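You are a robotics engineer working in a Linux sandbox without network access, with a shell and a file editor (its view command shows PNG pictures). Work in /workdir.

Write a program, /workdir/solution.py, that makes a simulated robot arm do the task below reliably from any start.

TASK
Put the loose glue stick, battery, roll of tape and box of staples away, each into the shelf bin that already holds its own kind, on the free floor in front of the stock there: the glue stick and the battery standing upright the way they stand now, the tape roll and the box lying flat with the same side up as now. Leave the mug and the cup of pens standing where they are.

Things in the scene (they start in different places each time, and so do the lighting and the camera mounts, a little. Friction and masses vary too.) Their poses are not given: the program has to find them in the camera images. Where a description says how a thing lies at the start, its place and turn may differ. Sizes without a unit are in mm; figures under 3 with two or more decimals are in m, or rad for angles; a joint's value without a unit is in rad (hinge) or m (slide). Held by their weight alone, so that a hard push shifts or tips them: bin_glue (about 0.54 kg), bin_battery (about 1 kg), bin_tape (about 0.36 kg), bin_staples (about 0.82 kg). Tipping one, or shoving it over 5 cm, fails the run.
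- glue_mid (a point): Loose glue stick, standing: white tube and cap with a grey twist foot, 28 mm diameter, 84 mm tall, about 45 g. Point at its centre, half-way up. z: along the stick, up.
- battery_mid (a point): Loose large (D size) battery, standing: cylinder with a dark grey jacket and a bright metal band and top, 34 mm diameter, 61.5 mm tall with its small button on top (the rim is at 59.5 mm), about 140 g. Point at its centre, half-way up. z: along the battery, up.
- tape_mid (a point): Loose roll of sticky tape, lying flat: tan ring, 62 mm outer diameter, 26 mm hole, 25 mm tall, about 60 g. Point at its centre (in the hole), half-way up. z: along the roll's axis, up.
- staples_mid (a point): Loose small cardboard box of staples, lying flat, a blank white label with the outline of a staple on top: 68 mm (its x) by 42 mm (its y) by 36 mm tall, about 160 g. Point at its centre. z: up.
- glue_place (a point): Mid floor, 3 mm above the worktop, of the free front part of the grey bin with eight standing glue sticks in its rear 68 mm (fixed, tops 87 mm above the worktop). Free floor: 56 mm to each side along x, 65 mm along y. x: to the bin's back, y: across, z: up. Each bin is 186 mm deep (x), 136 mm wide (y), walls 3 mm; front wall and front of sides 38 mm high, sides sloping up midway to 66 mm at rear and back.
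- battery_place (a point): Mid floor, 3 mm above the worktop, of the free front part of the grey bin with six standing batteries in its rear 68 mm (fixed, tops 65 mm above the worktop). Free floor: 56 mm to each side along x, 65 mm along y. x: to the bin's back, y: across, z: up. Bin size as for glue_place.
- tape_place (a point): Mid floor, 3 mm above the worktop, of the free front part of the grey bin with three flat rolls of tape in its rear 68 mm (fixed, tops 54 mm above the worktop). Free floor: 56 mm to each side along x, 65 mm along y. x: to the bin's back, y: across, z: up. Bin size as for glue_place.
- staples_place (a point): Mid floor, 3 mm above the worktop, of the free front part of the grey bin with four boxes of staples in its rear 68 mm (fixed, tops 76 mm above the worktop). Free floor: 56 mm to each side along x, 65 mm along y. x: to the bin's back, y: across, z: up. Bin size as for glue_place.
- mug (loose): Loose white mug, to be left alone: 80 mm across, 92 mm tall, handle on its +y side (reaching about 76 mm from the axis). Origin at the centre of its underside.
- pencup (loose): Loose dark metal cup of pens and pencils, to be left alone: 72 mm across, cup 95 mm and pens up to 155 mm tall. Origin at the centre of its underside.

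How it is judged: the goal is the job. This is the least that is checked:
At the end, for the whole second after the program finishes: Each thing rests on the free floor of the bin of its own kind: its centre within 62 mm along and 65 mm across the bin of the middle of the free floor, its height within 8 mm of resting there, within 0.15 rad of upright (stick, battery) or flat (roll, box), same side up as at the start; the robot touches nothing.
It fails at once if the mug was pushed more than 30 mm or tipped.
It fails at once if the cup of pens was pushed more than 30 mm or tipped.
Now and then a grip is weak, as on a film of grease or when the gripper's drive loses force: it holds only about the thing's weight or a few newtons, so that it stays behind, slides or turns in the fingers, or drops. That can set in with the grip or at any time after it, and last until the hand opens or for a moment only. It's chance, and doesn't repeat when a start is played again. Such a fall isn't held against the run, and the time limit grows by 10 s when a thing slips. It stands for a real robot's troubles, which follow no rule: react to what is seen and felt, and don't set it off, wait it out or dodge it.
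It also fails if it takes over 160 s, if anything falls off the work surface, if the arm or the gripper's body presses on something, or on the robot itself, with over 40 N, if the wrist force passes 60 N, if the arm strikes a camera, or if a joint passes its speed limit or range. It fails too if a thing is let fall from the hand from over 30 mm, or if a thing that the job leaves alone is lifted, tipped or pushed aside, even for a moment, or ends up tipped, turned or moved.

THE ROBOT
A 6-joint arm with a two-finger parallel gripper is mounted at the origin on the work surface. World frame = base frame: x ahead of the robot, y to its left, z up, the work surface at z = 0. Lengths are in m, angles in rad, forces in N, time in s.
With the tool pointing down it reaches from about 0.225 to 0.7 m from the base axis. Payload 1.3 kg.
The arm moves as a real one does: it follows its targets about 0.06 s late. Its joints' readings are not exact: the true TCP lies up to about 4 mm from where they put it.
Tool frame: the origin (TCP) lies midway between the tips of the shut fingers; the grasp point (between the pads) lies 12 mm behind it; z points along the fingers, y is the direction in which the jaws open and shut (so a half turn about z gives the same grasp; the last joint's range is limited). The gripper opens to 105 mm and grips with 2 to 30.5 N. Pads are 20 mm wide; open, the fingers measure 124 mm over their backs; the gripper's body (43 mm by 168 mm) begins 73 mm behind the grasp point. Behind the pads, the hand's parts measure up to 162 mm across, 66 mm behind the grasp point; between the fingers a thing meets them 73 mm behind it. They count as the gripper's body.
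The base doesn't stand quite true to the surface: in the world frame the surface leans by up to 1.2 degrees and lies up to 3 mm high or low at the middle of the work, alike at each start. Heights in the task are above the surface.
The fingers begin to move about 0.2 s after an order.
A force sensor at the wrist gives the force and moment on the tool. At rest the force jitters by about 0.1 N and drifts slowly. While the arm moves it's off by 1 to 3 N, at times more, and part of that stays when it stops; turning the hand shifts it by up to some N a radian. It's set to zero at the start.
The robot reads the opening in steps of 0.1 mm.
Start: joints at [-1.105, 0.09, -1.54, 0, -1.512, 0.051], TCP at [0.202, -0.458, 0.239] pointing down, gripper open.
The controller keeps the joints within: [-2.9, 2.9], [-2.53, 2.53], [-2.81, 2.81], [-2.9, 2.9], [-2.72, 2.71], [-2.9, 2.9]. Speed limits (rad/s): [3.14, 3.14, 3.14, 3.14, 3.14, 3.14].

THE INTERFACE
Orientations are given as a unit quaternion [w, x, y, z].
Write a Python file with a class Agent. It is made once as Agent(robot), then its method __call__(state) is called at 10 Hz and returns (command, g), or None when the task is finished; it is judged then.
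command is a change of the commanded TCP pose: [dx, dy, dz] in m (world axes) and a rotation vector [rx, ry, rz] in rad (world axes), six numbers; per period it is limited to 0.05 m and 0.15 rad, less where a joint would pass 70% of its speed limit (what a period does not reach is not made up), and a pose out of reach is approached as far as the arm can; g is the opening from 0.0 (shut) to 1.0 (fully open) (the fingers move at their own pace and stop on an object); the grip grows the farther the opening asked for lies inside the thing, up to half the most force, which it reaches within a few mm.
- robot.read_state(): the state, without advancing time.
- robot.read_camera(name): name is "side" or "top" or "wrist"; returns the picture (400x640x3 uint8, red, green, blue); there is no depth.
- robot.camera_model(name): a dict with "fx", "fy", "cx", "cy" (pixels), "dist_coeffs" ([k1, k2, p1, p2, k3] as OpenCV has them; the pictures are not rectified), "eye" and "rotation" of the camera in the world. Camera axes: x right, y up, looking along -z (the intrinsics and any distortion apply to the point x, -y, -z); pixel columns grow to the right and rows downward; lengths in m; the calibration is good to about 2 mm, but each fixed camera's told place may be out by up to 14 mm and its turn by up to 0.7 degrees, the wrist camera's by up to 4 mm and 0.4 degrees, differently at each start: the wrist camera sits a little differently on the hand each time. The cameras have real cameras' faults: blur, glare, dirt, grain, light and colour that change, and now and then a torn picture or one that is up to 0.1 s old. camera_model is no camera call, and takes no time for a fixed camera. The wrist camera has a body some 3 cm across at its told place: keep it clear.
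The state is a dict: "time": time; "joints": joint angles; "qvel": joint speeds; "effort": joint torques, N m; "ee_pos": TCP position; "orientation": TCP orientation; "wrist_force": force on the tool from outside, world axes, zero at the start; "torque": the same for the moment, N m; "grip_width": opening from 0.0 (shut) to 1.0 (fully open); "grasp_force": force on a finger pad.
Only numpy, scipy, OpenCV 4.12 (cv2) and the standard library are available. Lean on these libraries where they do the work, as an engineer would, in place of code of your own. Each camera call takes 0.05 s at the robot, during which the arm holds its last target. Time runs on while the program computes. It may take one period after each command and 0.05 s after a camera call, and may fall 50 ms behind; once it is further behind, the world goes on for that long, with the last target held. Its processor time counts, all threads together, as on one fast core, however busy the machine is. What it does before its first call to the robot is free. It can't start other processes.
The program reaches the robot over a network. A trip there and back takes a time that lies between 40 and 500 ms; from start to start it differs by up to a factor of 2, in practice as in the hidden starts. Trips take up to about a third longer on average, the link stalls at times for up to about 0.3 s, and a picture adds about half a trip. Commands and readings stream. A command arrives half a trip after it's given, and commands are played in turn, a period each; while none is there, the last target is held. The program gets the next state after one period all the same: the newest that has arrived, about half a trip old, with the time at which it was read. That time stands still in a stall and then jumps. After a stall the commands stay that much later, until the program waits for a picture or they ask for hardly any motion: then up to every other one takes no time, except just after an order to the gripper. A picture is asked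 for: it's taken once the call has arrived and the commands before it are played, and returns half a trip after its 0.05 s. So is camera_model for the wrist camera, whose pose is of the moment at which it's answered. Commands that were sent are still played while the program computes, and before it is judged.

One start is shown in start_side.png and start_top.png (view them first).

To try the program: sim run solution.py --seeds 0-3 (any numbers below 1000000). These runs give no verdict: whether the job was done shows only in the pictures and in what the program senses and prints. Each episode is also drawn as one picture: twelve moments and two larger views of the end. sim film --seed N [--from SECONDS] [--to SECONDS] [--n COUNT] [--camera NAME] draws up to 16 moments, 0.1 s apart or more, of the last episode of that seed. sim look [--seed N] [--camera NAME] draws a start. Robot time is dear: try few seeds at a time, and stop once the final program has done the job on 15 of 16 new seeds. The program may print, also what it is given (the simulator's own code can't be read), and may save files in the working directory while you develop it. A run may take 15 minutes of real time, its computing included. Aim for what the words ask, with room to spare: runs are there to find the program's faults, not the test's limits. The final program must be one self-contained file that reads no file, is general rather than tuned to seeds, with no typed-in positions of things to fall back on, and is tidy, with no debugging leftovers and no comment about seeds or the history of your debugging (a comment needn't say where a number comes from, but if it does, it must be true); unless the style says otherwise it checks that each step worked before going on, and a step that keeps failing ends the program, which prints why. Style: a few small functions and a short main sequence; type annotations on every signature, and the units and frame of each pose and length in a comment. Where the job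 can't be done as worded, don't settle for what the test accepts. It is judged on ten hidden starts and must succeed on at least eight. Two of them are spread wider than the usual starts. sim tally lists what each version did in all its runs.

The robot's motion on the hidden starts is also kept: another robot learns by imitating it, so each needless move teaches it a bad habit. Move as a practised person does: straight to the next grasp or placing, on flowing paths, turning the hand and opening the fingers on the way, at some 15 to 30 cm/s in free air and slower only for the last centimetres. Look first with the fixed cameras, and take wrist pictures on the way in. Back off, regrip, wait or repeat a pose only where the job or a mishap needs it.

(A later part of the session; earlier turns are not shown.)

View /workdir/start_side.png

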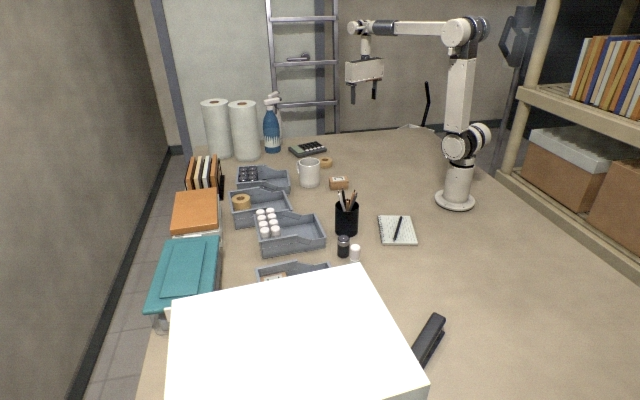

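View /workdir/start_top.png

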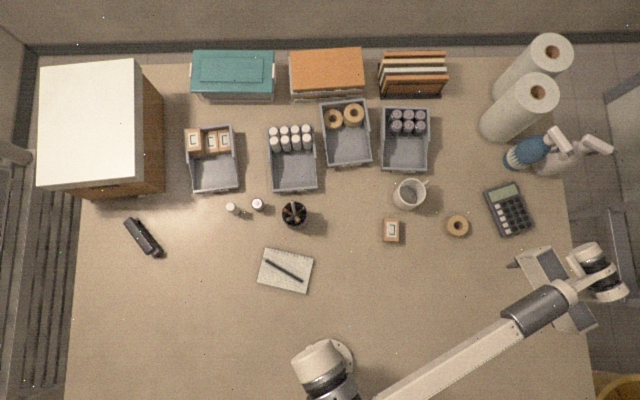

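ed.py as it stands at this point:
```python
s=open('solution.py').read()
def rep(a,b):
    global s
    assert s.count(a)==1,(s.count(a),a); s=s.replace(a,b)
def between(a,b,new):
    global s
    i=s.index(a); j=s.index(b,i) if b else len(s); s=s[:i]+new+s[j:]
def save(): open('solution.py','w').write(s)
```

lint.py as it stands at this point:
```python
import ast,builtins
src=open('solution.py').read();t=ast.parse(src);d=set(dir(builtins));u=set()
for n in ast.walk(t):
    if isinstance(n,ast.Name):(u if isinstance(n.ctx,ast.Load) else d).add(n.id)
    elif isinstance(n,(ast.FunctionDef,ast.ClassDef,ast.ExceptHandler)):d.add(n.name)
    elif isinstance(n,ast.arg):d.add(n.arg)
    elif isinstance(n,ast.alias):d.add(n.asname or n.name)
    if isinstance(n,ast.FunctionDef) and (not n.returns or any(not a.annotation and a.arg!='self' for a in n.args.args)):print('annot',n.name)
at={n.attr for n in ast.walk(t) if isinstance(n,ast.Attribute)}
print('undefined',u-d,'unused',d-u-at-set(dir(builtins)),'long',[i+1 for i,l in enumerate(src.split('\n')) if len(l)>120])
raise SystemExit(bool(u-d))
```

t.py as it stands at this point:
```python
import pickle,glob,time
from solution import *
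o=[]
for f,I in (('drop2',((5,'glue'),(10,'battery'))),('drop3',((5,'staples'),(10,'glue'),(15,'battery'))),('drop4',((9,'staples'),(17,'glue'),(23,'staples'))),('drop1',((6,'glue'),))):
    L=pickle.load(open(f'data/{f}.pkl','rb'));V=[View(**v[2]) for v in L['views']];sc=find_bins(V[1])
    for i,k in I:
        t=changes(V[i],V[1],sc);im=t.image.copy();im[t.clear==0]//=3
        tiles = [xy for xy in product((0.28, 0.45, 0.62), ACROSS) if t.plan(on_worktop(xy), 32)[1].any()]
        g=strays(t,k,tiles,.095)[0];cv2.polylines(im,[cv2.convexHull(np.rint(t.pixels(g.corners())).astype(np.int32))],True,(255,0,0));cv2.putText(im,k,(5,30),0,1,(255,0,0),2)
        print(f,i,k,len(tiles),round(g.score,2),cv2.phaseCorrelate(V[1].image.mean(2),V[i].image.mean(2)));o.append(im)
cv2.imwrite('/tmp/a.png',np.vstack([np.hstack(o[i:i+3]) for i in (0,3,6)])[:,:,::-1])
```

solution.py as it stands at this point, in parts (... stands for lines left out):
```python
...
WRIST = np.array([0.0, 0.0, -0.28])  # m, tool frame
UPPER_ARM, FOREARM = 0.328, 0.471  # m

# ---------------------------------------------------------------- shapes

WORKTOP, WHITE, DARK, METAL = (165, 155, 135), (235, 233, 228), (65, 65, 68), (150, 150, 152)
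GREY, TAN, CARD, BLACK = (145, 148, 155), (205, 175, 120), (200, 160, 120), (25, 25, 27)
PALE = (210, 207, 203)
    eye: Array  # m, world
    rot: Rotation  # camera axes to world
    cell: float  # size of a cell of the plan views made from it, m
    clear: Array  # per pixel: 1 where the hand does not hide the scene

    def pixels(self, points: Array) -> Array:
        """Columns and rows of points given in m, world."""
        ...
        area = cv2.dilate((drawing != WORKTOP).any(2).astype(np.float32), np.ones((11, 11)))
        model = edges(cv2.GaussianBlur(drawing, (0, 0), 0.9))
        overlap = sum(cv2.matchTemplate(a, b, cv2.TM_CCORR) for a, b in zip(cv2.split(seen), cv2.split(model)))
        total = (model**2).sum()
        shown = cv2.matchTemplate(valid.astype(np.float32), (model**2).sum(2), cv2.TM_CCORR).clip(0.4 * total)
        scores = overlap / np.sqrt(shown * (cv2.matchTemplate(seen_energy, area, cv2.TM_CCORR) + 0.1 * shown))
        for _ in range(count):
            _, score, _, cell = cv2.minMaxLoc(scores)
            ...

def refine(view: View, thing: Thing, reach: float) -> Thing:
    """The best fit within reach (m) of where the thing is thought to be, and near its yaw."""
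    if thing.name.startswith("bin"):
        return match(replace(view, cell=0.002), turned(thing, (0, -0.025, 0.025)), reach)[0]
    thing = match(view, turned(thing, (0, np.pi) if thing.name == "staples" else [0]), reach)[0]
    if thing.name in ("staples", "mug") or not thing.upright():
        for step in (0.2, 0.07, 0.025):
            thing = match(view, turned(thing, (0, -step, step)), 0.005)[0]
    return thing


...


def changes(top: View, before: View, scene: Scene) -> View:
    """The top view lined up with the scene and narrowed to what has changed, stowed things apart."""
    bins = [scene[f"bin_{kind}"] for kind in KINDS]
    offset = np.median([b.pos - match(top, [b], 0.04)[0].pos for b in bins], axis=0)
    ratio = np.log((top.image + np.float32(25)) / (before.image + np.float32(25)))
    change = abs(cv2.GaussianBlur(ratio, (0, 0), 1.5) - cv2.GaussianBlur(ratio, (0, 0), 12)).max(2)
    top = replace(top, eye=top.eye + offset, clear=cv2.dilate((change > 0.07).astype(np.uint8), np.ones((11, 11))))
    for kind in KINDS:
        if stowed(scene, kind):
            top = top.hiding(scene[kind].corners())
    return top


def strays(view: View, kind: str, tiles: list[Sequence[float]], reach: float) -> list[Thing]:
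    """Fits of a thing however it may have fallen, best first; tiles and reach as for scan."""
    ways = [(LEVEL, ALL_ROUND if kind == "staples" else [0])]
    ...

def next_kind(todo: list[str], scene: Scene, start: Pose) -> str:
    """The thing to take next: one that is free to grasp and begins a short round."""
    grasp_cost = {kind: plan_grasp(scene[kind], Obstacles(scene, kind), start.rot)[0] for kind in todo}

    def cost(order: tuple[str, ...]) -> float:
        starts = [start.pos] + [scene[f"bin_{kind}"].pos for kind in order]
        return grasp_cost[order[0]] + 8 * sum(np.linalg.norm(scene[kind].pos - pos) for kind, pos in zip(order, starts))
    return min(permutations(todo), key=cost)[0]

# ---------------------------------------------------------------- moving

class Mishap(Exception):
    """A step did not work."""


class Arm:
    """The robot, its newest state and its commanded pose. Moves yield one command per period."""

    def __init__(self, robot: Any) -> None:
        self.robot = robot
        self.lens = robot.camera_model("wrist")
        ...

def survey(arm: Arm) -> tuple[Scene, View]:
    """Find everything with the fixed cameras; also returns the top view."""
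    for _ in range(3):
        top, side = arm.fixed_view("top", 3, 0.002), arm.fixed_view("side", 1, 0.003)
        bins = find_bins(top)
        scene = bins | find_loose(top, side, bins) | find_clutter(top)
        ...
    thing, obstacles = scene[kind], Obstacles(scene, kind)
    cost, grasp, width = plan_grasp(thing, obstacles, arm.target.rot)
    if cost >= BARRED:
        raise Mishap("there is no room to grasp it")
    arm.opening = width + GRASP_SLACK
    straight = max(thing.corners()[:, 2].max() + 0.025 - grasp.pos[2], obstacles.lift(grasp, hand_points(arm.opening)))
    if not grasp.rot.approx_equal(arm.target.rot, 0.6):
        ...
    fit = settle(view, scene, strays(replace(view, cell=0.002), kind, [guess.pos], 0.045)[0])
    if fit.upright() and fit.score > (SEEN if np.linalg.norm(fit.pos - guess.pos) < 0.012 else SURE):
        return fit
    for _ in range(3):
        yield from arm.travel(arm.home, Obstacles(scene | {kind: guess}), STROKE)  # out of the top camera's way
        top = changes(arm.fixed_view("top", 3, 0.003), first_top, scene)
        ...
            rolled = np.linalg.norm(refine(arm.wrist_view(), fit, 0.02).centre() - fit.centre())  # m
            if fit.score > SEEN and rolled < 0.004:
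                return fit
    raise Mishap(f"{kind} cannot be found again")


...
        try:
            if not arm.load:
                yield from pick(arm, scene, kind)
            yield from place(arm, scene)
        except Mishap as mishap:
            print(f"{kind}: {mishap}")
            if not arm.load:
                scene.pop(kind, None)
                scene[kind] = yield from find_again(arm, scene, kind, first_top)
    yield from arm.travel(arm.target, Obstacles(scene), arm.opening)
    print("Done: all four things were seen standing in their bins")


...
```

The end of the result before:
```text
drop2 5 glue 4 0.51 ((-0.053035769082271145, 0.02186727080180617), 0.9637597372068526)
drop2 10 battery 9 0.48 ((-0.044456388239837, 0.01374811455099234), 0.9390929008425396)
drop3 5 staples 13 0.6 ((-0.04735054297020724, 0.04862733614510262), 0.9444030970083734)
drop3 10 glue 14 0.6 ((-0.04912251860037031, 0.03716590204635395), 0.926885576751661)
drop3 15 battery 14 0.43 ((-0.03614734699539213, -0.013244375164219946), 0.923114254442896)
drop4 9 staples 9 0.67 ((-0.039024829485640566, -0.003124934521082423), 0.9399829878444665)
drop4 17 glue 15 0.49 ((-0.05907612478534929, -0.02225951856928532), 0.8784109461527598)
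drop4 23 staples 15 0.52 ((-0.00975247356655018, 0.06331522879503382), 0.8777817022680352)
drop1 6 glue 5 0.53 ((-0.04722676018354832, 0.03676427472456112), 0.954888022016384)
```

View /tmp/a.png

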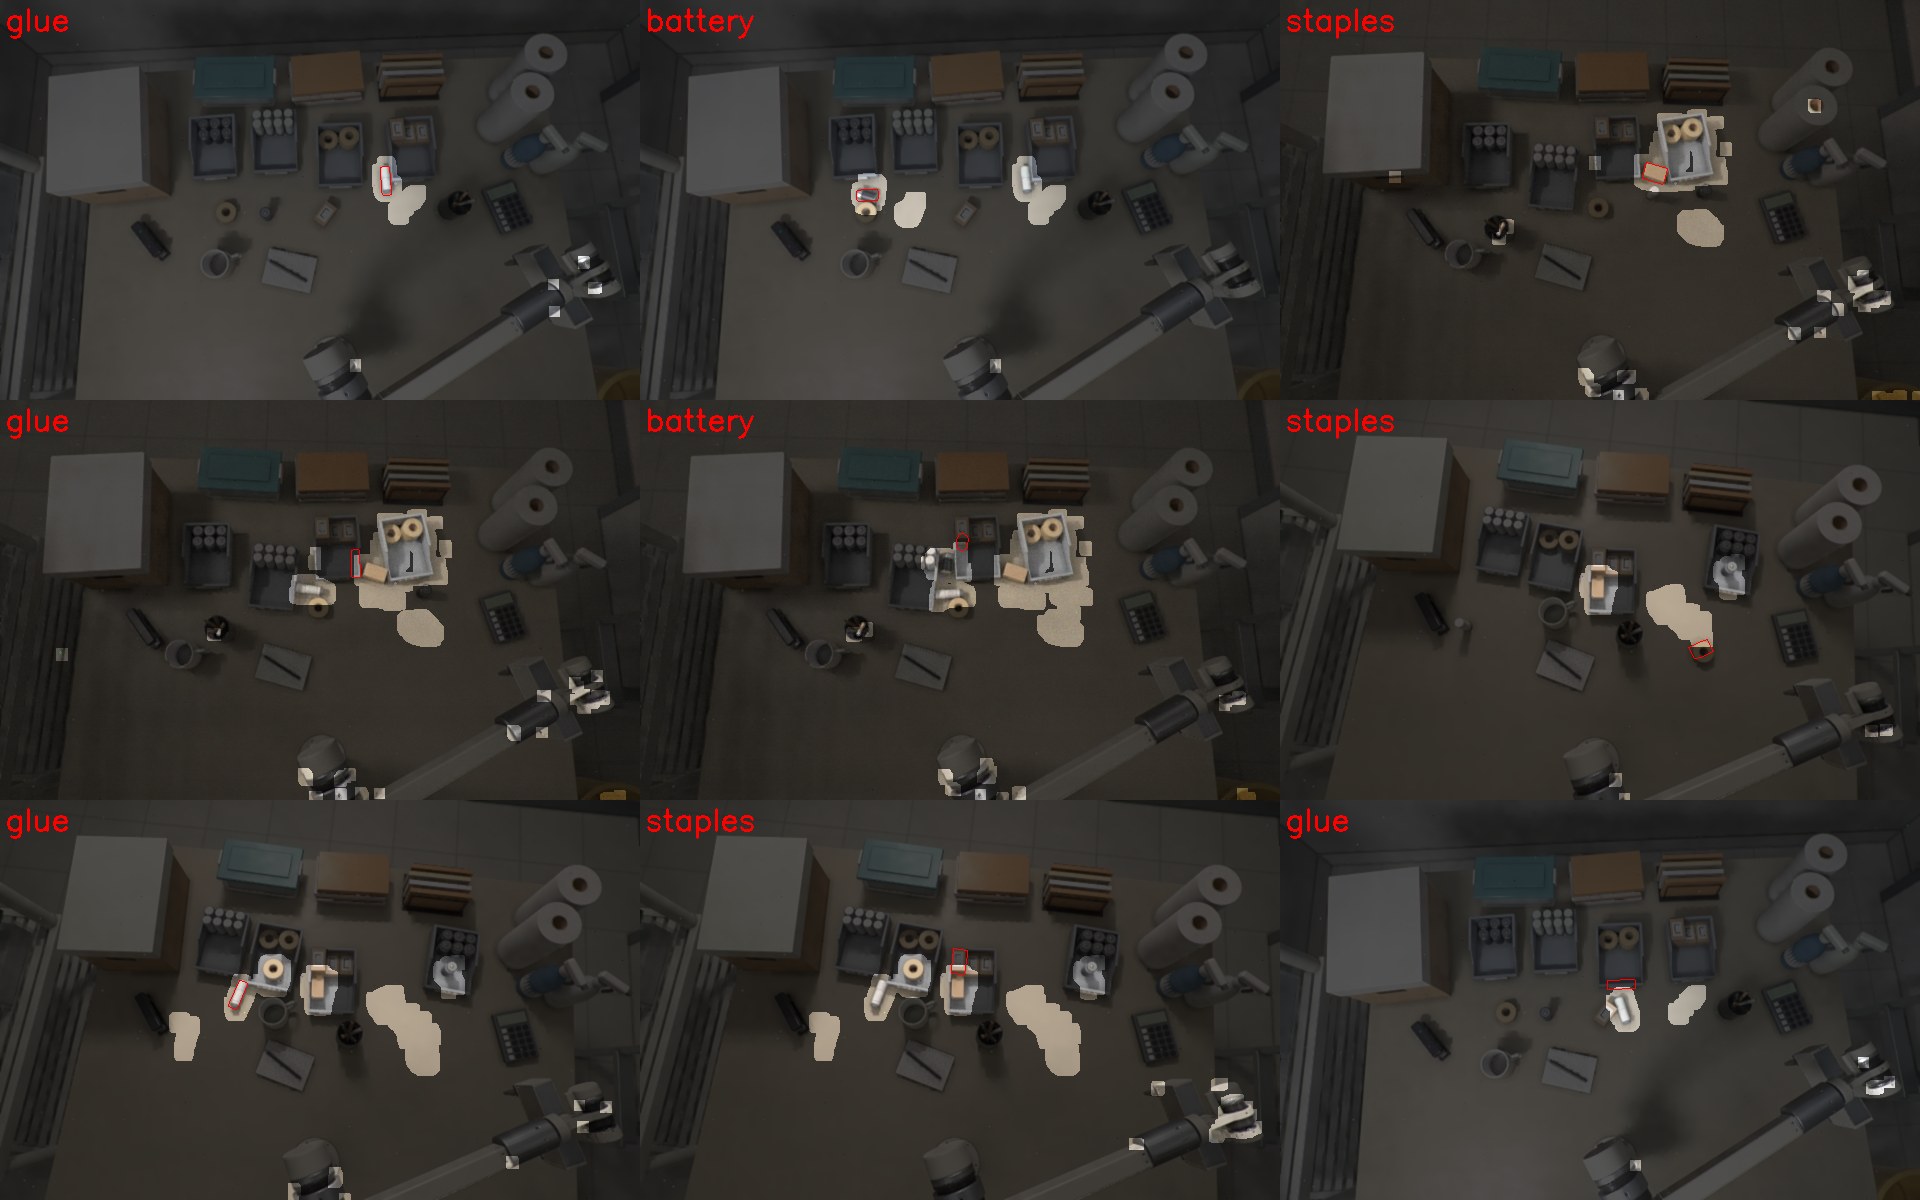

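```bash
cd /workdir; python3 - <<'E'
from ed import *
rep("    clear: Array  # per pixel: 1 where the hand does not hide the scene\n","    clear: Array  # per pixel: 1 where it is to be used, 0 where it is masked out\n    least_shown: float = 0.4  # a shape scores less if a smaller share of its edges is in the clear\n")
rep('''        total = (model**2).sum()
        shown = cv2.matchTemplate(valid.astype(np.float32), (model**2).sum(2), cv2.TM_CCORR).clip(0.4 * total)
''','''        energy = (model**2).sum(2)
        shown = cv2.matchTemplate(valid.astype(np.float32), energy, cv2.TM_CCORR).clip(view.least_shown * energy.sum())
''')
rep("    top = replace(top, eye=top.eye + offset, clear=cv2.dilate((change > 0.07).astype(np.uint8), np.ones((11, 11))))\n","    changed = cv2.dilate((change > 0.07).astype(np.uint8), np.ones((7, 7)))\n    top = replace(top, eye=top.eye + offset, clear=changed, least_shown=1.0)\n")
between('    if thing.name.startswith("bin"):\n        return match',"    thing = match(view, turned(thing, (0, np.pi)",'''    if thing.name.startswith("bin"):
        for _ in range(8):
            previous, thing = thing, match(replace(view, cell=0.002), turned(thing, (0, -0.03, 0.03)), reach)[0]
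            if thing.rot.approx_equal(previous.rot):
                break
        return thing
''')
between("    for _ in range(3):\n        yield from arm.travel(arm.home","    raise Mishap(f\"{kind} cannot",'''    ruled_out: list[Thing] = []
    for _ in range(3):
        yield from arm.travel(arm.home, Obstacles(scene | {kind: guess}), STROKE)  # out of the top camera's way
        top = changes(arm.fixed_view("top", 3, 0.003), first_top, scene)
        for thing in ruled_out + [scene[other] for other in KINDS if stowed(scene, other)]:
            top = top.hiding(thing.corners())
        tiles = [xy for xy in product((0.28, 0.45, 0.62), ACROSS) if top.plan(on_worktop(xy), 32)[1].sum() > 100]
        if not tiles:
            break
        guess = strays(top, kind, tiles, 0.095)[0]
        yield from hover(arm, scene, guess)
        view = arm.wrist_view()
        rough = strays(replace(view, cell=0.002), kind, [guess.centre()], 0.025)[:8]
        fit = max((settle(view, scene, fit) for fit in rough), key=lambda fit: fit.score)
        if fit.score > (SEEN + SURE) / 2:
            return fit
        ruled_out.append(guess)
''')
between("    top = replace(top, eye=top.eye + offset","def strays","    return replace(top, eye=top.eye + offset, clear=changed, least_shown=1.0)\n\n\n")
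rep("narrowed to what has changed, stowed things apart.","narrowed to what has changed since the view before.")
rep('''start.rot)[0] for kind in todo}
''','''start.rot)[0] for kind in todo}
    if all(grasp_cost[kind] >= BARRED and scene[kind].close_up for kind in todo):
        raise Mishap(f"there is no room to grasp {' or '.join(todo)}")
''')
rep('''class Mishap(Exception):
    """A step did not work."""


''','')
rep('''# m

# ---------------------------------------------------------------- shapes''','''# m


class Mishap(Exception):
    """A step did not work."""


# ---------------------------------------------------------------- shapes''')
rep('''        raise Mishap("there is no room to grasp it")
''','''        print(f"{kind}: no room to grasp it yet")
        return
''')
rep('''            yield from place(arm, scene)
        except''','''            if arm.load:
                yield from place(arm, scene)
        except''')
rep('''    yield from arm.travel(arm.target, Obstacles(scene), arm.opening)
''','''    yield from arm.glide([(arm.target.raised(0.07), NEAR_SPEED)])
''')
save()
E
python3 lint.py; OPENBLAS_NUM_THREADS=1 python3 t.py >/dev/null; cat solution.py
```

View /tmp/a.png

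```text
undefined set() unused {'__init__', '__call__', '_', 'Agent'} long [504]
"""Put the glue stick, battery, tape roll and staple box away in the bins of their kind.

Things are found by drawing their known shapes as a camera would see them and matching the
drawing's edges to the picture: first with the top camera, then close up with the wrist camera.

Lengths are in m, angles in rad, forces in N and times in s. Positions and rotations are in the
world (robot base) frame unless a comment names another; a yaw is a turn about world z.
"""
from collections import Counter
from collections.abc import Generator, Iterable, Sequence
from dataclasses import dataclass, replace
from itertools import pairwise, permutations, product
from typing import Any

import cv2
import numpy as np
from scipy.interpolate import make_interp_spline
from scipy.ndimage import convolve1d
from scipy.optimize import linear_sum_assignment
from scipy.spatial import ConvexHull
from scipy.spatial.transform import Rotation, Slerp

cv2.setNumThreads(1)

Array = np.ndarray
Colour = tuple[int, int, int]  # red, green, blue
Command = tuple[Array, float]  # TCP step (m and rad, world axes), opening (0 to 1)
Steps = Generator[Command, None, None]
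Scene = dict[str, "Thing"]

PERIOD = 0.1  # s
FREE_SPEED, NEAR_SPEED, LAST_SPEED = 0.28, 0.17, 0.05  # m/s
TURN_SPEED = 1.2  # rad/s
STROKE = 0.105  # full jaw opening, m
GRASP_SLACK, RELEASE_SLACK = 0.02, 0.015  # jaw opening beyond a thing's width, m
SQUEEZE = 0.012  # how far inside a thing's width the jaws are ordered, m
TOUCH, FIRM = 0.1, 8.0  # pad force of any contact and of a good grip, N
BUMP = 8.0  # change of wrist force that ends a descent, N
FLOOR = 0.003  # a bin's floor above the worktop, m
GLIMPSED, SEEN, SURE = 0.15, 0.25, 0.42  # match scores: enough where it must be, should be, might be
HAND_ROW = 345  # the gripper's body fills the wrist picture from about this pixel row down
ATTEMPTS = 5  # per thing
BARRED = 100.0  # cost of a pose that cannot be taken
UP = np.array([0.0, 0.0, 1.0])
LEVEL = Rotation.identity()
ACROSS = np.linspace(-0.42, 0.42, 6)  # middles of the search tiles across the workspace; m, world y
ALL_ROUND = np.arange(-12, 12) * np.pi / 12  # yaws, rad
GRASP_HEIGHT = {"glue": 0.052, "battery": 0.034, "tape": 0.019, "staples": 0.021}  # grasp point; m, own frame
SHOULDER = np.array([0.0, 0.0, 0.22])  # m, world
WRIST = np.array([0.0, 0.0, -0.28])  # m, tool frame
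UPPER_ARM, FOREARM = 0.328, 0.471  # m


class Mishap(Exception):
    """A step did not work."""


# ---------------------------------------------------------------- shapes

WORKTOP, WHITE, DARK, METAL = (165, 155, 135), (235, 233, 228), (65, 65, 68), (150, 150, 152)
GREY, TAN, CARD, BLACK = (145, 148, 155), (205, 175, 120), (200, 160, 120), (25, 25, 27)
PALE = (210, 207, 203)


@dataclass(frozen=True)
class Prism:
    """A convex solid in a thing's own frame (origin in the middle of its underside, z up)."""
    outline: Array  # corners (x, y), m
    low: float  # m
    high: float  # m
    colour: Colour


def disc(radius: float, low: float, high: float, colour: Colour) -> Prism:
    """A cylinder about the thing's z axis; sizes in m."""
    angles = np.linspace(0, 2 * np.pi, 20, endpoint=False)
    return Prism(radius * np.c_[np.cos(angles), np.sin(angles)], low, high, colour)


def block(xs: Sequence[float], ys: Sequence[float], low: float, high: float, colour: Colour) -> Prism:
    """A box between two x and two y values; m, in the thing's frame."""
    return Prism(np.array(list(product(xs, ys)))[[0, 1, 3, 2]], low, high, colour)


def stock(kind: str, places: Iterable[tuple[float, float, float]]) -> list[Prism]:
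    """Copies of a thing at the given places; m, in the bin's frame."""
    return [Prism(p.outline + (x, y), p.low + z, p.high + z, p.colour)
            for x, y, z in places for p in SHAPES[kind]]


def empty_bin() -> list[Prism]:
    """Floor, walls and lips; m, origin on the worktop under the middle of the free floor."""
    across = (-0.068, 0.068)
    parts = [block((-0.059, 0.127), across, 0, 0.003, (120, 122, 128)),
             block((-0.059, -0.056), across, 0, 0.038, GREY),
             block((-0.062, -0.056), across, 0.038, 0.038, GREY),
             block((0.124, 0.127), across, 0, 0.066, GREY),
             block((0.124, 0.131), across, 0.066, 0.066, GREY)]
    for side in (-1, 1):
        wall = (side * 0.065, side * 0.068)
        parts += [block((front, 0.127), wall, low, high, GREY) for front, low, high in
                  ((-0.059, 0, 0.038), (-0.008, 0.038, 0.053), (0.012, 0.053, 0.066))]
        parts.append(block((0.022, 0.131), (side * 0.065, side * 0.073), 0.066, 0.066, GREY))
    return parts


SHAPES = {  # m, each in its own frame
    "glue": [disc(0.014, 0, 0.01, DARK), disc(0.014, 0.01, 0.084, PALE), disc(0.013, 0.084, 0.084, WHITE)],
    "battery": [disc(0.017, 0, 0.042, DARK), disc(0.017, 0.042, 0.056, (120, 116, 108)),
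                disc(0.017, 0.056, 0.06, DARK), disc(0.0147, 0.06, 0.061, METAL)],
    "tape": [disc(0.031, 0, 0.025, TAN), disc(0.013, 0.025, 0.025, (85, 72, 58))],
    "staples": [block((-0.034, 0.034), (-0.021, 0.021), 0, 0.036, CARD),
                block((-0.0235, 0.0235), (-0.015, 0.015), 0.036, 0.036, WHITE),
                block((-0.015, 0.015), (-0.007, 0.009), 0.036, 0.036, DARK),
                block((-0.0125, 0.0125), (-0.009, 0.0065), 0.036, 0.036, WHITE)],
    "mug": [block((-0.005, 0.005), (0.04, 0.074), 0.05, 0.075, PALE),
            disc(0.04, 0, 0.092, PALE), disc(0.036, 0.092, 0.092, (150, 148, 140))],
    "pencup": [disc(0.036, 0, 0.095, BLACK)],
    "fingers": [block((-0.0085, 0.0085), (side * STROKE / 2, side * 0.062), 0, 0.03, DARK) for side in (-1, 1)],
    "carton": [block((-0.168, 0.168), (-0.128, 0.128), 0, 0.17, CARD),
               block((-0.17, 0.17), (-0.13, 0.13), 0.17, 0.21, WHITE)],
    "stapler": [block((-0.066, 0.066), (-0.017, 0.017), 0, 0.05, DARK)],
}
KEEP_OUT = {  # space to stay out of besides the shape itself; m, own frame
    "pencup": [disc(0.042, 0, 0.157, BLACK)],
    "carton": [block((-0.173, 0.173), (-0.133, 0.133), 0, 0.235, BLACK)],
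}
STOCK = {  # where the stock stands; m, bin frame
    "glue": list(product((0.08, 0.109), (-0.048, -0.016, 0.016, 0.048), [0.003])),
    "battery": list(product((0.073, 0.107), (-0.046, -0.009, 0.028), [0.003])),
    "tape": [(0.092, 0.032, 0.003), (0.092, -0.032, 0.003), (0.092, -0.032, 0.028)],
    "staples": [(0.09, y, 0.003) for y in (-0.043, 0, 0.043)] + [(0.09, 0.043, 0.039)],
}
KINDS = tuple(STOCK)
SHAPES |= {f"bin_{kind}": empty_bin() + stock(kind, STOCK[kind]) for kind in KINDS}
SHAPES["bin"] = empty_bin()


@dataclass(frozen=True)
class Thing:
    """A shape at a pose, and how well it matched a picture (0 to 1)."""
    name: str
    pos: Array  # origin of its own frame; m, world
    rot: Rotation  # own frame to world
    score: float = 0.0
    close_up: bool = False  # whether the wrist camera has placed it

    def solid(self, part: Prism) -> Array:
        """The corners of one of its parts; m, world."""
        heights = np.repeat((part.low, part.high), len(part.outline))
        return self.pos + self.rot.apply(np.c_[np.tile(part.outline, (2, 1)), heights])

    def centre(self) -> Array:
        """The point half-way up its own z axis; m, world."""
        return self.pos + self.rot.apply(UP) * max(part.high for part in SHAPES[self.name]) / 2

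    def upright(self) -> bool:
        return self.rot.apply(UP)[2] > 0.9

    def corners(self) -> Array:
        """All its corners; m, world."""
        return np.vstack([self.solid(part) for part in SHAPES[self.name]])


def turn(yaw: float) -> Rotation:
    return Rotation.from_euler("z", yaw)


def on_worktop(xy: Sequence[float]) -> Array:
    """The point of the worktop at xy; m, world. Its lean was measured by touch."""
    return np.array([xy[0], xy[1], 0.0037 - 0.004 * xy[0] - 0.007 * xy[1]])


# ---------------------------------------------------------------- seeing

@dataclass(frozen=True)
class View:
    """A picture with the camera that took it."""
    image: Array
    lens: dict[str, Any]
    eye: Array  # m, world
    rot: Rotation  # camera axes to world
    cell: float  # size of a cell of the plan views made from it, m
    clear: Array  # per pixel: 1 where it is to be used, 0 where it is masked out
    least_shown: float = 0.4  # a shape scores less if a smaller share of its edges is in the clear

    def pixels(self, points: Array) -> Array:
        """Columns and rows of points given in m, world."""
        local = self.rot.inv().apply(points - self.eye) * (1, -1, -1)
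        return cv2.projectPoints(local, np.zeros(3), np.zeros(3), self.matrix(), self.lens["dist_coeffs"])[0][:, 0]

    def matrix(self) -> Array:
        lens = self.lens
        return np.array([[lens["fx"], 0, lens["cx"]], [0, lens["fy"], lens["cy"]], [0, 0, 1]])

    def hiding(self, points: Array) -> "View":
        """This view without the part that the convex solid with these corners (m, world) covers."""
        hull, clear = cv2.convexHull(np.rint(self.pixels(points)).astype(np.int32)), self.clear.copy()
        cv2.fillConvexPoly(clear, hull, 0)
        return replace(self, clear=cv2.polylines(clear, [hull], True, 0, 14))

    def plan(self, centre: Array, half: int) -> tuple[Array, Array]:
        """The picture laid on the level plane through centre (m, world), and where it is valid.

        It reaches half cells to each side; columns run along world x and rows along world y.
        """
        corner = centre - self.eye - (half * self.cell, half * self.cell, 0)
        rays = np.c_[(self.cell, 0, 0), (0, self.cell, 0), corner]
        to_camera = np.diag([1, -1, -1]) @ self.rot.inv().as_matrix() @ rays
        maps = cv2.initUndistortRectifyMap(self.matrix(), self.lens["dist_coeffs"], np.linalg.inv(to_camera),
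                                           np.eye(3), (2 * half + 1,) * 2, cv2.CV_32FC1)
        return (cv2.remap(self.image, *maps, cv2.INTER_LINEAR, borderMode=cv2.BORDER_REPLICATE),
                cv2.remap(self.clear, *maps, cv2.INTER_NEAREST))


def despeckle(image: Array) -> Array:
    """Replace stuck pixels by the median of their neighbours."""
    median = cv2.medianBlur(image, 3)
    return np.where(cv2.absdiff(image, median) > 40, median, image)


def draw(thing: Thing, view: View, centre: Array, half: int) -> Array:
    """How the thing alone on the worktop would look in view.plan(centre, half)."""
    fine = 3  # drawn finer, then shrunk
    size = 2 * half + 1
    canvas = np.full((size * fine, size * fine, 3), WORKTOP, np.uint8)
    matrix, origin = thing.rot.as_matrix(), thing.pos - view.eye
    eye_height = -origin @ matrix[:, 2]  # m, thing's frame

    def section(prism: Prism, z: float) -> Array:
        rays = prism.outline @ matrix[:, :2].T + origin + z * matrix[:, 2]
        xy = (view.eye - centre)[:2] + rays[:, :2] * (centre[2] - view.eye[2]) / rays[:, 2:]
        return np.rint((xy / view.cell + half) * fine + fine // 2).astype(np.int32)

    side_shade, end_shade = (0.68, 1) if abs(matrix[2, 2]) > 0.5 else (1, 0.68)  # lit from above
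    parts = SHAPES[thing.name]
    levels = sorted({z for p in parts for z in (p.low, p.high)})
    for low, high in sorted(pairwise(levels), key=lambda zs: -abs(np.mean(zs) - eye_height)):
        for p in parts:
            if p.low <= low and high <= p.high:
                hull = cv2.convexHull(np.vstack([section(p, low), section(p, high)]))
                cv2.fillConvexPoly(canvas, hull, [side_shade * c for c in p.colour])
        for p in parts:
            if p.high == high < eye_height or p.low == low > eye_height:
                end = section(p, high if high < eye_height else low)
                cv2.fillConvexPoly(canvas, end, [end_shade * c for c in p.colour])
    return cv2.resize(canvas, (size, size), interpolation=cv2.INTER_AREA)


def edges(image: Array) -> Array:
    """Six contrast-levelled channels: brightness and warmth gradients, and unsigned edge direction."""
    red, green, blue = cv2.split(np.log(cv2.GaussianBlur(image.astype(np.float32), (0, 0), 0.6) + 25))
    tones = cv2.merge([(red + green + blue) / 3, 2 * (red - blue)])
    dx, dy = (cv2.Sobel(tones, -1, *order, scale=1 / 8) for order in ((1, 0), (0, 1)))
    strength = np.sqrt((dx**2 + dy**2).sum(2, keepdims=True) + 0.03**2)
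    dx, dy = dx / strength, dy / strength
    return np.dstack([dx, dy, (dx**2 - dy**2).sum(2), 2 * (dx * dy).sum(2)])


def match(view: View, guesses: Sequence[Thing], reach: float, count: int = 1) -> list[Thing]:
    """Slide each guess up to reach (m) along world x and y; its count best fits, best of all first."""
    first = guesses[0]
    corners = first.corners()
    centre = np.r_[first.centre()[:2], corners[:, 2].max()]
    rays = corners - view.eye
    spread = view.eye + rays * (centre[2] - view.eye[2]) / rays[:, 2:] - centre
    half, slide = int(np.linalg.norm(spread, axis=1).max() / view.cell) + 5, round(reach / view.cell)
    plan, valid = view.plan(centre, half + slide)
    seen = edges(plan) * valid[..., None]
    seen_energy = (seen**2).sum(2)
    fits = []
    for guess in guesses:
        drawing = draw(guess, view, centre, half)
        area = cv2.dilate((drawing != WORKTOP).any(2).astype(np.float32), np.ones((11, 11)))
        model = edges(cv2.GaussianBlur(drawing, (0, 0), 0.9))
        overlap = sum(cv2.matchTemplate(a, b, cv2.TM_CCORR) for a, b in zip(cv2.split(seen), cv2.split(model)))
        energy = (model**2).sum(2)
        shown = cv2.matchTemplate(valid.astype(np.float32), energy, cv2.TM_CCORR).clip(view.least_shown * energy.sum())
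        scores = overlap / np.sqrt(shown * (cv2.matchTemplate(seen_energy, area, cv2.TM_CCORR) + 0.1 * shown))
        for _ in range(count):
            _, score, _, cell = cv2.minMaxLoc(scores)
            shift = (np.array(cell) - slide) * view.cell
            fits.append(replace(guess, pos=guess.pos + np.r_[shift, 0], score=score))
            cv2.circle(scores, cell, round(0.03 / view.cell), 0, -1)
    return sorted(fits, key=lambda fit: -fit.score)


def turned(thing: Thing, yaws: Iterable[float]) -> list[Thing]:
    """The thing turned about its centre by each yaw."""
    centre = thing.centre()
    return [replace(thing, pos=centre + rot.apply(thing.pos - centre), rot=rot * thing.rot) for rot in map(turn, yaws)]


def resting(name: str, xy: Sequence[float], rot: Rotation = LEVEL, above: float = 0.0) -> Thing:
    """The shape with its centre over xy (m, world) and its lowest corner above (m) the worktop."""
    thing = Thing(name, np.zeros(3), rot)
    return replace(thing, pos=on_worktop(xy) - (*thing.centre()[:2], thing.corners()[:, 2].min() - above))


def scan(view: View, name: str, tiles: Iterable[Sequence[float]], reach: float, yaws: Sequence[float],
         rot: Rotation = LEVEL) -> list[Thing]:
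    """Fits of a shape within reach (m) of each tile's middle (x, y in m, world), best first."""
< truncated lines 304-611 >
...    self.home = self.target = self.measured()
        self.load: Thing | None = None  # what the fingers hold, posed in the tool frame
        self.last_known = self.target.pos  # where the thing being handled was last known to be; m, world
        self.opening = STROKE  # commanded, m
        to_tool = self.target.rot.inv()
        self.mount = Pose(to_tool.apply(self.lens["eye"] - self.target.pos),  # wrist camera; m, tool frame
                          to_tool * Rotation.from_quat(self.lens["rotation"], scalar_first=True))

    def measured(self) -> Pose:
        return Pose(np.array(self.state["ee_pos"]), Rotation.from_quat(self.state["orientation"], scalar_first=True))

    def width(self) -> float:
        """The measured jaw opening, m."""
        return self.state["grip_width"] * STROKE

    def fixed_view(self, name: str, shots: int, cell: float) -> View:
        """The median of some pictures from a fixed camera; cell in m."""
        lens = self.robot.camera_model(name)
        image = np.sort([self.robot.read_camera(name) for _ in range(shots)], axis=0)[shots // 2]
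        return View(despeckle(image), lens, lens["eye"], Rotation.from_quat(lens["rotation"], scalar_first=True),
                    cell, np.ones(image.shape[:2], np.uint8))

    def wrist_view(self) -> View:
        """A wrist picture taken at rest, with the hand and its load masked out."""
        for _ in range(4):
            image = self.robot.read_camera("wrist")
            self.state = self.robot.read_state()
            tool = self.measured()
            if np.linalg.norm(tool.pos - self.target.pos) < 0.003 and tool.rot.approx_equal(self.target.rot, 0.02):
                break
        else:
            self.target = tool  # the controller did not get all the way
        view = View(cv2.GaussianBlur(despeckle(image), (0, 0), 0.8), self.lens,
                    tool.pos + tool.rot.apply(self.mount.pos), tool.rot * self.mount.rot,
                    0.001, np.ones(image.shape[:2], np.uint8))
        view.clear[HAND_ROW:] = 0
        for finger in hand_boxes(self.width())[:2]:
            view = view.hiding(tool.pos + tool.rot.apply(list(product(*finger.T))))
        return view.hiding(tool.holding(self.load).corners()) if self.load else view

    def calibrate(self) -> None:
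        """Correct the wrist camera's place on the hand by where it sees the open fingers."""
        view, tool = self.wrist_view(), self.measured()
        fingers = tool.holding(Thing("fingers", np.zeros(3), pointing_down(0)))
        fit = match(replace(view, cell=0.0005, clear=np.ones_like(view.clear)), [fingers], 0.006)[0]
        if fit.score > GLIMPSED:
            self.mount = Pose(self.mount.pos - tool.rot.inv().apply(fit.pos - fingers.pos), self.mount.rot)

    def command(self, pose: Pose) -> Command:
        """The command that moves the target to the pose."""
        step = np.r_[pose.pos - self.target.pos, (pose.rot * self.target.rot.inv()).as_rotvec()]
        self.target = pose
        return step, min(self.opening / STROKE, 1.0)

    def glide(self, legs: Sequence[tuple[Pose, float]]) -> Steps:
        """Flow through waypoints, each leg at its speed (m/s), with corners and ends smoothed."""
        poses = [self.target] + [pose for pose, _ in legs]
        durations = [max(np.linalg.norm(b.pos - a.pos) / speed, (b.rot * a.rot.inv()).magnitude() / TURN_SPEED, 1e-4)
                     for a, (b, speed) in zip(poses, legs)]
        times = np.cumsum([0] + durations)
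        ticks = np.linspace(0, times[-1], int(times[-1] / PERIOD) + 2)
        path = np.c_[make_interp_spline(times, [p.pos for p in poses], k=1)(ticks), ticks]
        path = convolve1d(np.pad(path, ((2, 2), (0, 0)), "edge"), np.array([1, 3, 4, 3, 1]) / 12, 0, mode="nearest")
        rotation_at = Slerp(times, Rotation.concatenate([p.rot for p in poses]))
        for row in path[1:]:
            yield self.command(Pose(row[:3], rotation_at(min(row[3], times[-1]))))
            self.check_grip()

    def travel(self, goal: Pose, obstacles: Obstacles, opening: float) -> Steps:
        """Arch over the obstacles to the goal, or as low above it as is clear, taking the opening (m) on the way."""
        hand = np.vstack([hand_points(self.width(), self.load), hand_points(opening)])
        route = plan_route(self.target, goal, obstacles, hand)
        for command in self.glide([(route[0], NEAR_SPEED)] + [(pose, FREE_SPEED) for pose in route[1:]]):
            if self.target.pos[2] > route[0].pos[2] - 0.02:
                self.opening = opening
            yield command
        self.opening = opening
        yield self.command(self.target)

    def descend(self, goal: Pose, straight: float, early: float) -> Steps:
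        """Come down on the goal, vertically for the last straight (m); a touch up to early (m) above it will do."""
        straight = max(0.01, min(straight, self.target.pos[2] - goal.pos[2] - 0.005))
        legs = [(goal.raised(straight), 0.7 * NEAR_SPEED), (goal.raised(0.01), NEAR_SPEED), (goal, LAST_SPEED)]
        force = self.state["wrist_force"]
        for command in self.glide(legs):
            yield command
            if np.linalg.norm(self.state["wrist_force"] - force) > BUMP:
                yield self.command(self.target.raised(np.clip(self.measured().pos[2] - self.target.pos[2], 0, 0.045)))
                if self.target.pos[2] > goal.pos[2] + early:
                    raise Mishap("the hand met something on the way down")
                return

    def check_grip(self) -> None:
        """Raise a Mishap if the fingers have closed on where the load was."""
        if self.load and self.state["grasp_force"] > TOUCH:
            self.last_known = self.measured().pos
        elif self.load and self.width() < self.opening + SQUEEZE - 0.004:
            self.load = None
            raise Mishap("it slipped out of the fingers")

    def set_jaws(self, opening: float) -> Steps:
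        """Order an opening (m) and wait until the fingers are there or have closed on something."""
        closing, self.opening = opening < self.opening, opening
        touches = 0
        for _ in range(20):
            yield self.command(self.target)
            touches += self.state["grasp_force"] > TOUCH
            if abs(self.width() - opening) < 0.003 or closing and (self.state["grasp_force"] > FIRM or touches > 4):
                return


# ---------------------------------------------------------------- the job

def sight(arm: Arm, thing: Thing, reach: float, score: float) -> tuple[View, Thing]:
    """Find the thing in a wrist picture, within reach (m) of where it is thought to be."""
    for _ in range(2):
        view = arm.wrist_view()
        fit = refine(view, thing, reach)
        if fit.score > score:
            return view, replace(fit, close_up=True)
    raise Mishap(f"the wrist camera does not see {thing.name} where it should be")


def survey(arm: Arm) -> tuple[Scene, View]:
    """Find everything with the fixed cameras; also returns the top view."""
    for _ in range(3):
        top, side = arm.fixed_view("top", 3, 0.002), arm.fixed_view("side", 1, 0.003)
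        bins = find_bins(top)
        scene = bins | find_loose(top, side, bins) | find_clutter(top)
        if len(bins) == len(KINDS) and all(thing.score > GLIMPSED for thing in scene.values()):
            return scene, top
    raise Mishap("the fixed cameras do not show every bin and thing")


def hover(arm: Arm, scene: Scene, guess: Thing) -> Steps:
    """Bring the hand, vertical and wide open, high over where a fallen thing may be."""
    pos = np.r_[guess.centre()[:2], 0.125]
    x, y, _ = arm.target.rot.apply((1, 0, 0)) if guess.upright() else guess.rot.apply(UP)
    yaw = np.arctan2(y, x)
    if not guess.upright() and x * pos[0] + y * pos[1] < 0:
        yaw += np.pi
    above = Pose(pos, pointing_down(yaw))
    yield from arm.travel(above if reachable(above) else Pose(pos, neutral(pos)),
                          Obstacles(scene | {guess.name: guess}), STROKE)
    yield from arm.set_jaws(STROKE)


def approach(arm: Arm, scene: Scene, kind: str) -> Steps:
    """Bring the open hand over the thing and locate the thing exactly with the wrist camera."""
    thing = scene[kind]
    if thing.upright():
        _, grasp, width = plan_grasp(thing, Obstacles(scene, kind), arm.target.rot)
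        height = max(thing.corners()[:, 2].max() + 0.04 - grasp.pos[2], 0.08)  # m above the grasp
        yield from arm.travel(grasp.raised(height), Obstacles(scene), width + GRASP_SLACK)
    else:
        yield from hover(arm, scene, thing)
    view, fit = sight(arm, thing, 0.05, SEEN)
    twin = {"glue": "battery", "battery": "glue"}.get(kind)  # glare can make them look alike from afar
    if twin and not thing.close_up and not scene[twin].close_up:
        rival = refine(view, replace(fit, name=twin), 0.015)
        if rival.score > fit.score + 0.03:
            scene[kind], scene[twin], fit = replace(scene[twin], name=kind), replace(thing, name=twin), rival
    update(scene, view, fit)
    if fit.name != kind:
        yield from approach(arm, scene, kind)


def pick(arm: Arm, scene: Scene, kind: str) -> Steps:
    """Come down on the thing and grip it; a grip that feels weak is taken afresh."""
    arm.last_known = scene[kind].centre()
    yield from approach(arm, scene, kind)
    thing, obstacles = scene[kind], Obstacles(scene, kind)
    cost, grasp, width = plan_grasp(thing, obstacles, arm.target.rot)
    if cost >= BARRED:
        print(f"{kind}: no room to grasp it yet")
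        return
    arm.opening = width + GRASP_SLACK
    straight = max(thing.corners()[:, 2].max() + 0.025 - grasp.pos[2], obstacles.lift(grasp, hand_points(arm.opening)))
    if not grasp.rot.approx_equal(arm.target.rot, 0.6):
        yield from arm.travel(grasp.raised(straight), Obstacles(scene), arm.opening)
    yield from arm.descend(grasp, straight, 0.006)
    for _ in range(2):
        yield from arm.set_jaws(width - SQUEEZE)
        if -0.004 < arm.width() - width < 0.002 and arm.state["grasp_force"] > FIRM:
            to_tool = arm.target.rot.inv()
            arm.load = replace(scene.pop(kind), pos=to_tool.apply(thing.pos - arm.target.pos), rot=to_tool * thing.rot)
            return
        yield from arm.set_jaws(width + GRASP_SLACK)
    raise Mishap("the fingers did not close firmly on it")


def set_down(arm: Arm, scene: Scene, release: Pose) -> Steps:
    """Lower the load, let go, and see that it stays as it was put."""
    load, width = arm.load, arm.width()
    yield from arm.descend(release.raised(-0.0005), 0.06, 0.028)
    arm.load = None
    yield from arm.set_jaws(width + RELEASE_SLACK)
    score = SURE if load.name == "staples" and release.holding(load).upright() else SEEN  # the label must show
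    scene[load.name] = sight(arm, release.holding(load), 0.012, score)[1]


def place(arm: Arm, scene: Scene) -> Steps:
    """Carry the load to its bin or, if this grip cannot stand it up, to where a better one can be had."""
    load, width, obstacles = arm.load, arm.width(), Obstacles(scene)
    shelf_bin = f"bin_{load.name}"
    if load.rot.apply(UP)[2] > -0.5:
        release = plan_lay_aside(load, width, arm.fixed_view("top", 1, 0.002), obstacles, arm.target)
        yield from arm.travel(release.raised(0.06), obstacles, arm.opening)
    else:
        release = plan_release(load, width, scene[shelf_bin], obstacles, arm.target.rot)
        yield from arm.travel(release.raised(0.07), obstacles, arm.opening)
        update(scene, *sight(arm, scene[shelf_bin], 0.04, SEEN))
        arm.check_grip()
        release = plan_release(load, width, scene[shelf_bin], Obstacles(scene), arm.target.rot)
    yield from set_down(arm, scene, release)


def settle(view: View, scene: Scene, fit: Thing) -> Thing:
    """A rough fit made exact, at the height of the worktop or bin floor under it."""
    floor = FLOOR * any(in_bin(fit, scene[f"bin_{kind}"]) for kind in KINDS)
    return replace(refine(view, resting(fit.name, fit.centre(), fit.rot, floor), 0.015), close_up=True)


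def find_again(arm: Arm, scene: Scene, kind: str, first_top: View) -> Generator[Command, None, Thing]:
    """Look for a lost thing where it was last known to be, then wherever the top picture has changed."""
    guess = resting(kind, arm.last_known)
    yield from hover(arm, scene, guess)
    view = arm.wrist_view()
    fit = settle(view, scene, strays(replace(view, cell=0.002), kind, [guess.pos], 0.045)[0])
    if fit.upright() and fit.score > (SEEN if np.linalg.norm(fit.pos - guess.pos) < 0.012 else SURE):
        return fit
    ruled_out: list[Thing] = []
    for _ in range(3):
        yield from arm.travel(arm.home, Obstacles(scene | {kind: guess}), STROKE)  # out of the top camera's way
        top = changes(arm.fixed_view("top", 3, 0.003), first_top, scene)
        for thing in ruled_out + [scene[other] for other in KINDS if stowed(scene, other)]:
            top = top.hiding(thing.corners())
        tiles = [xy for xy in product((0.28, 0.45, 0.62), ACROSS) if top.plan(on_worktop(xy), 32)[1].sum() > 100]
        if not tiles:
            break
        guess = strays(top, kind, tiles, 0.095)[0]
        yield from hover(arm, scene, guess)
        view = arm.wrist_view()
        rough = strays(replace(view, cell=0.002), kind, [guess.centre()], 0.025)[:8]
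        fit = max((settle(view, scene, fit) for fit in rough), key=lambda fit: fit.score)
        if fit.score > (SEEN + SURE) / 2:
            return fit
        ruled_out.append(guess)
    raise Mishap(f"{kind} cannot be found again")


def tidy_up(arm: Arm) -> Steps:
    """The main sequence."""
    arm.calibrate()
    scene, first_top = survey(arm)
    tries: Counter[str] = Counter()
    while todo := [kind for kind in KINDS if not stowed(scene, kind)]:
        kind = arm.load.name if arm.load else next_kind(todo, scene, arm.target)
        tries[kind] += 1
        if tries[kind] > ATTEMPTS:
            raise Mishap(f"{kind} is not in its bin after {ATTEMPTS} tries")
        try:
            if not arm.load:
                yield from pick(arm, scene, kind)
            if arm.load:
                yield from place(arm, scene)
        except Mishap as mishap:
            print(f"{kind}: {mishap}")
            if not arm.load:
                scene.pop(kind, None)
                scene[kind] = yield from find_again(arm, scene, kind, first_top)
    yield from arm.glide([(arm.target.raised(0.07), NEAR_SPEED)])
    print("Done: all four things were seen standing in their bins")


class Agent:
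    """Plays the main sequence, one command per call."""

    def __init__(self, robot: Any) -> None:
        self.arm = Arm(robot)
        self.steps = tidy_up(self.arm)

    def __call__(self, state: dict[str, Any]) -> Command | None:
        self.arm.state = state
        try:
            return next(self.steps, None)
        except Mishap as mishap:
            print(f"Stopped: {mishap}")
            return None
```

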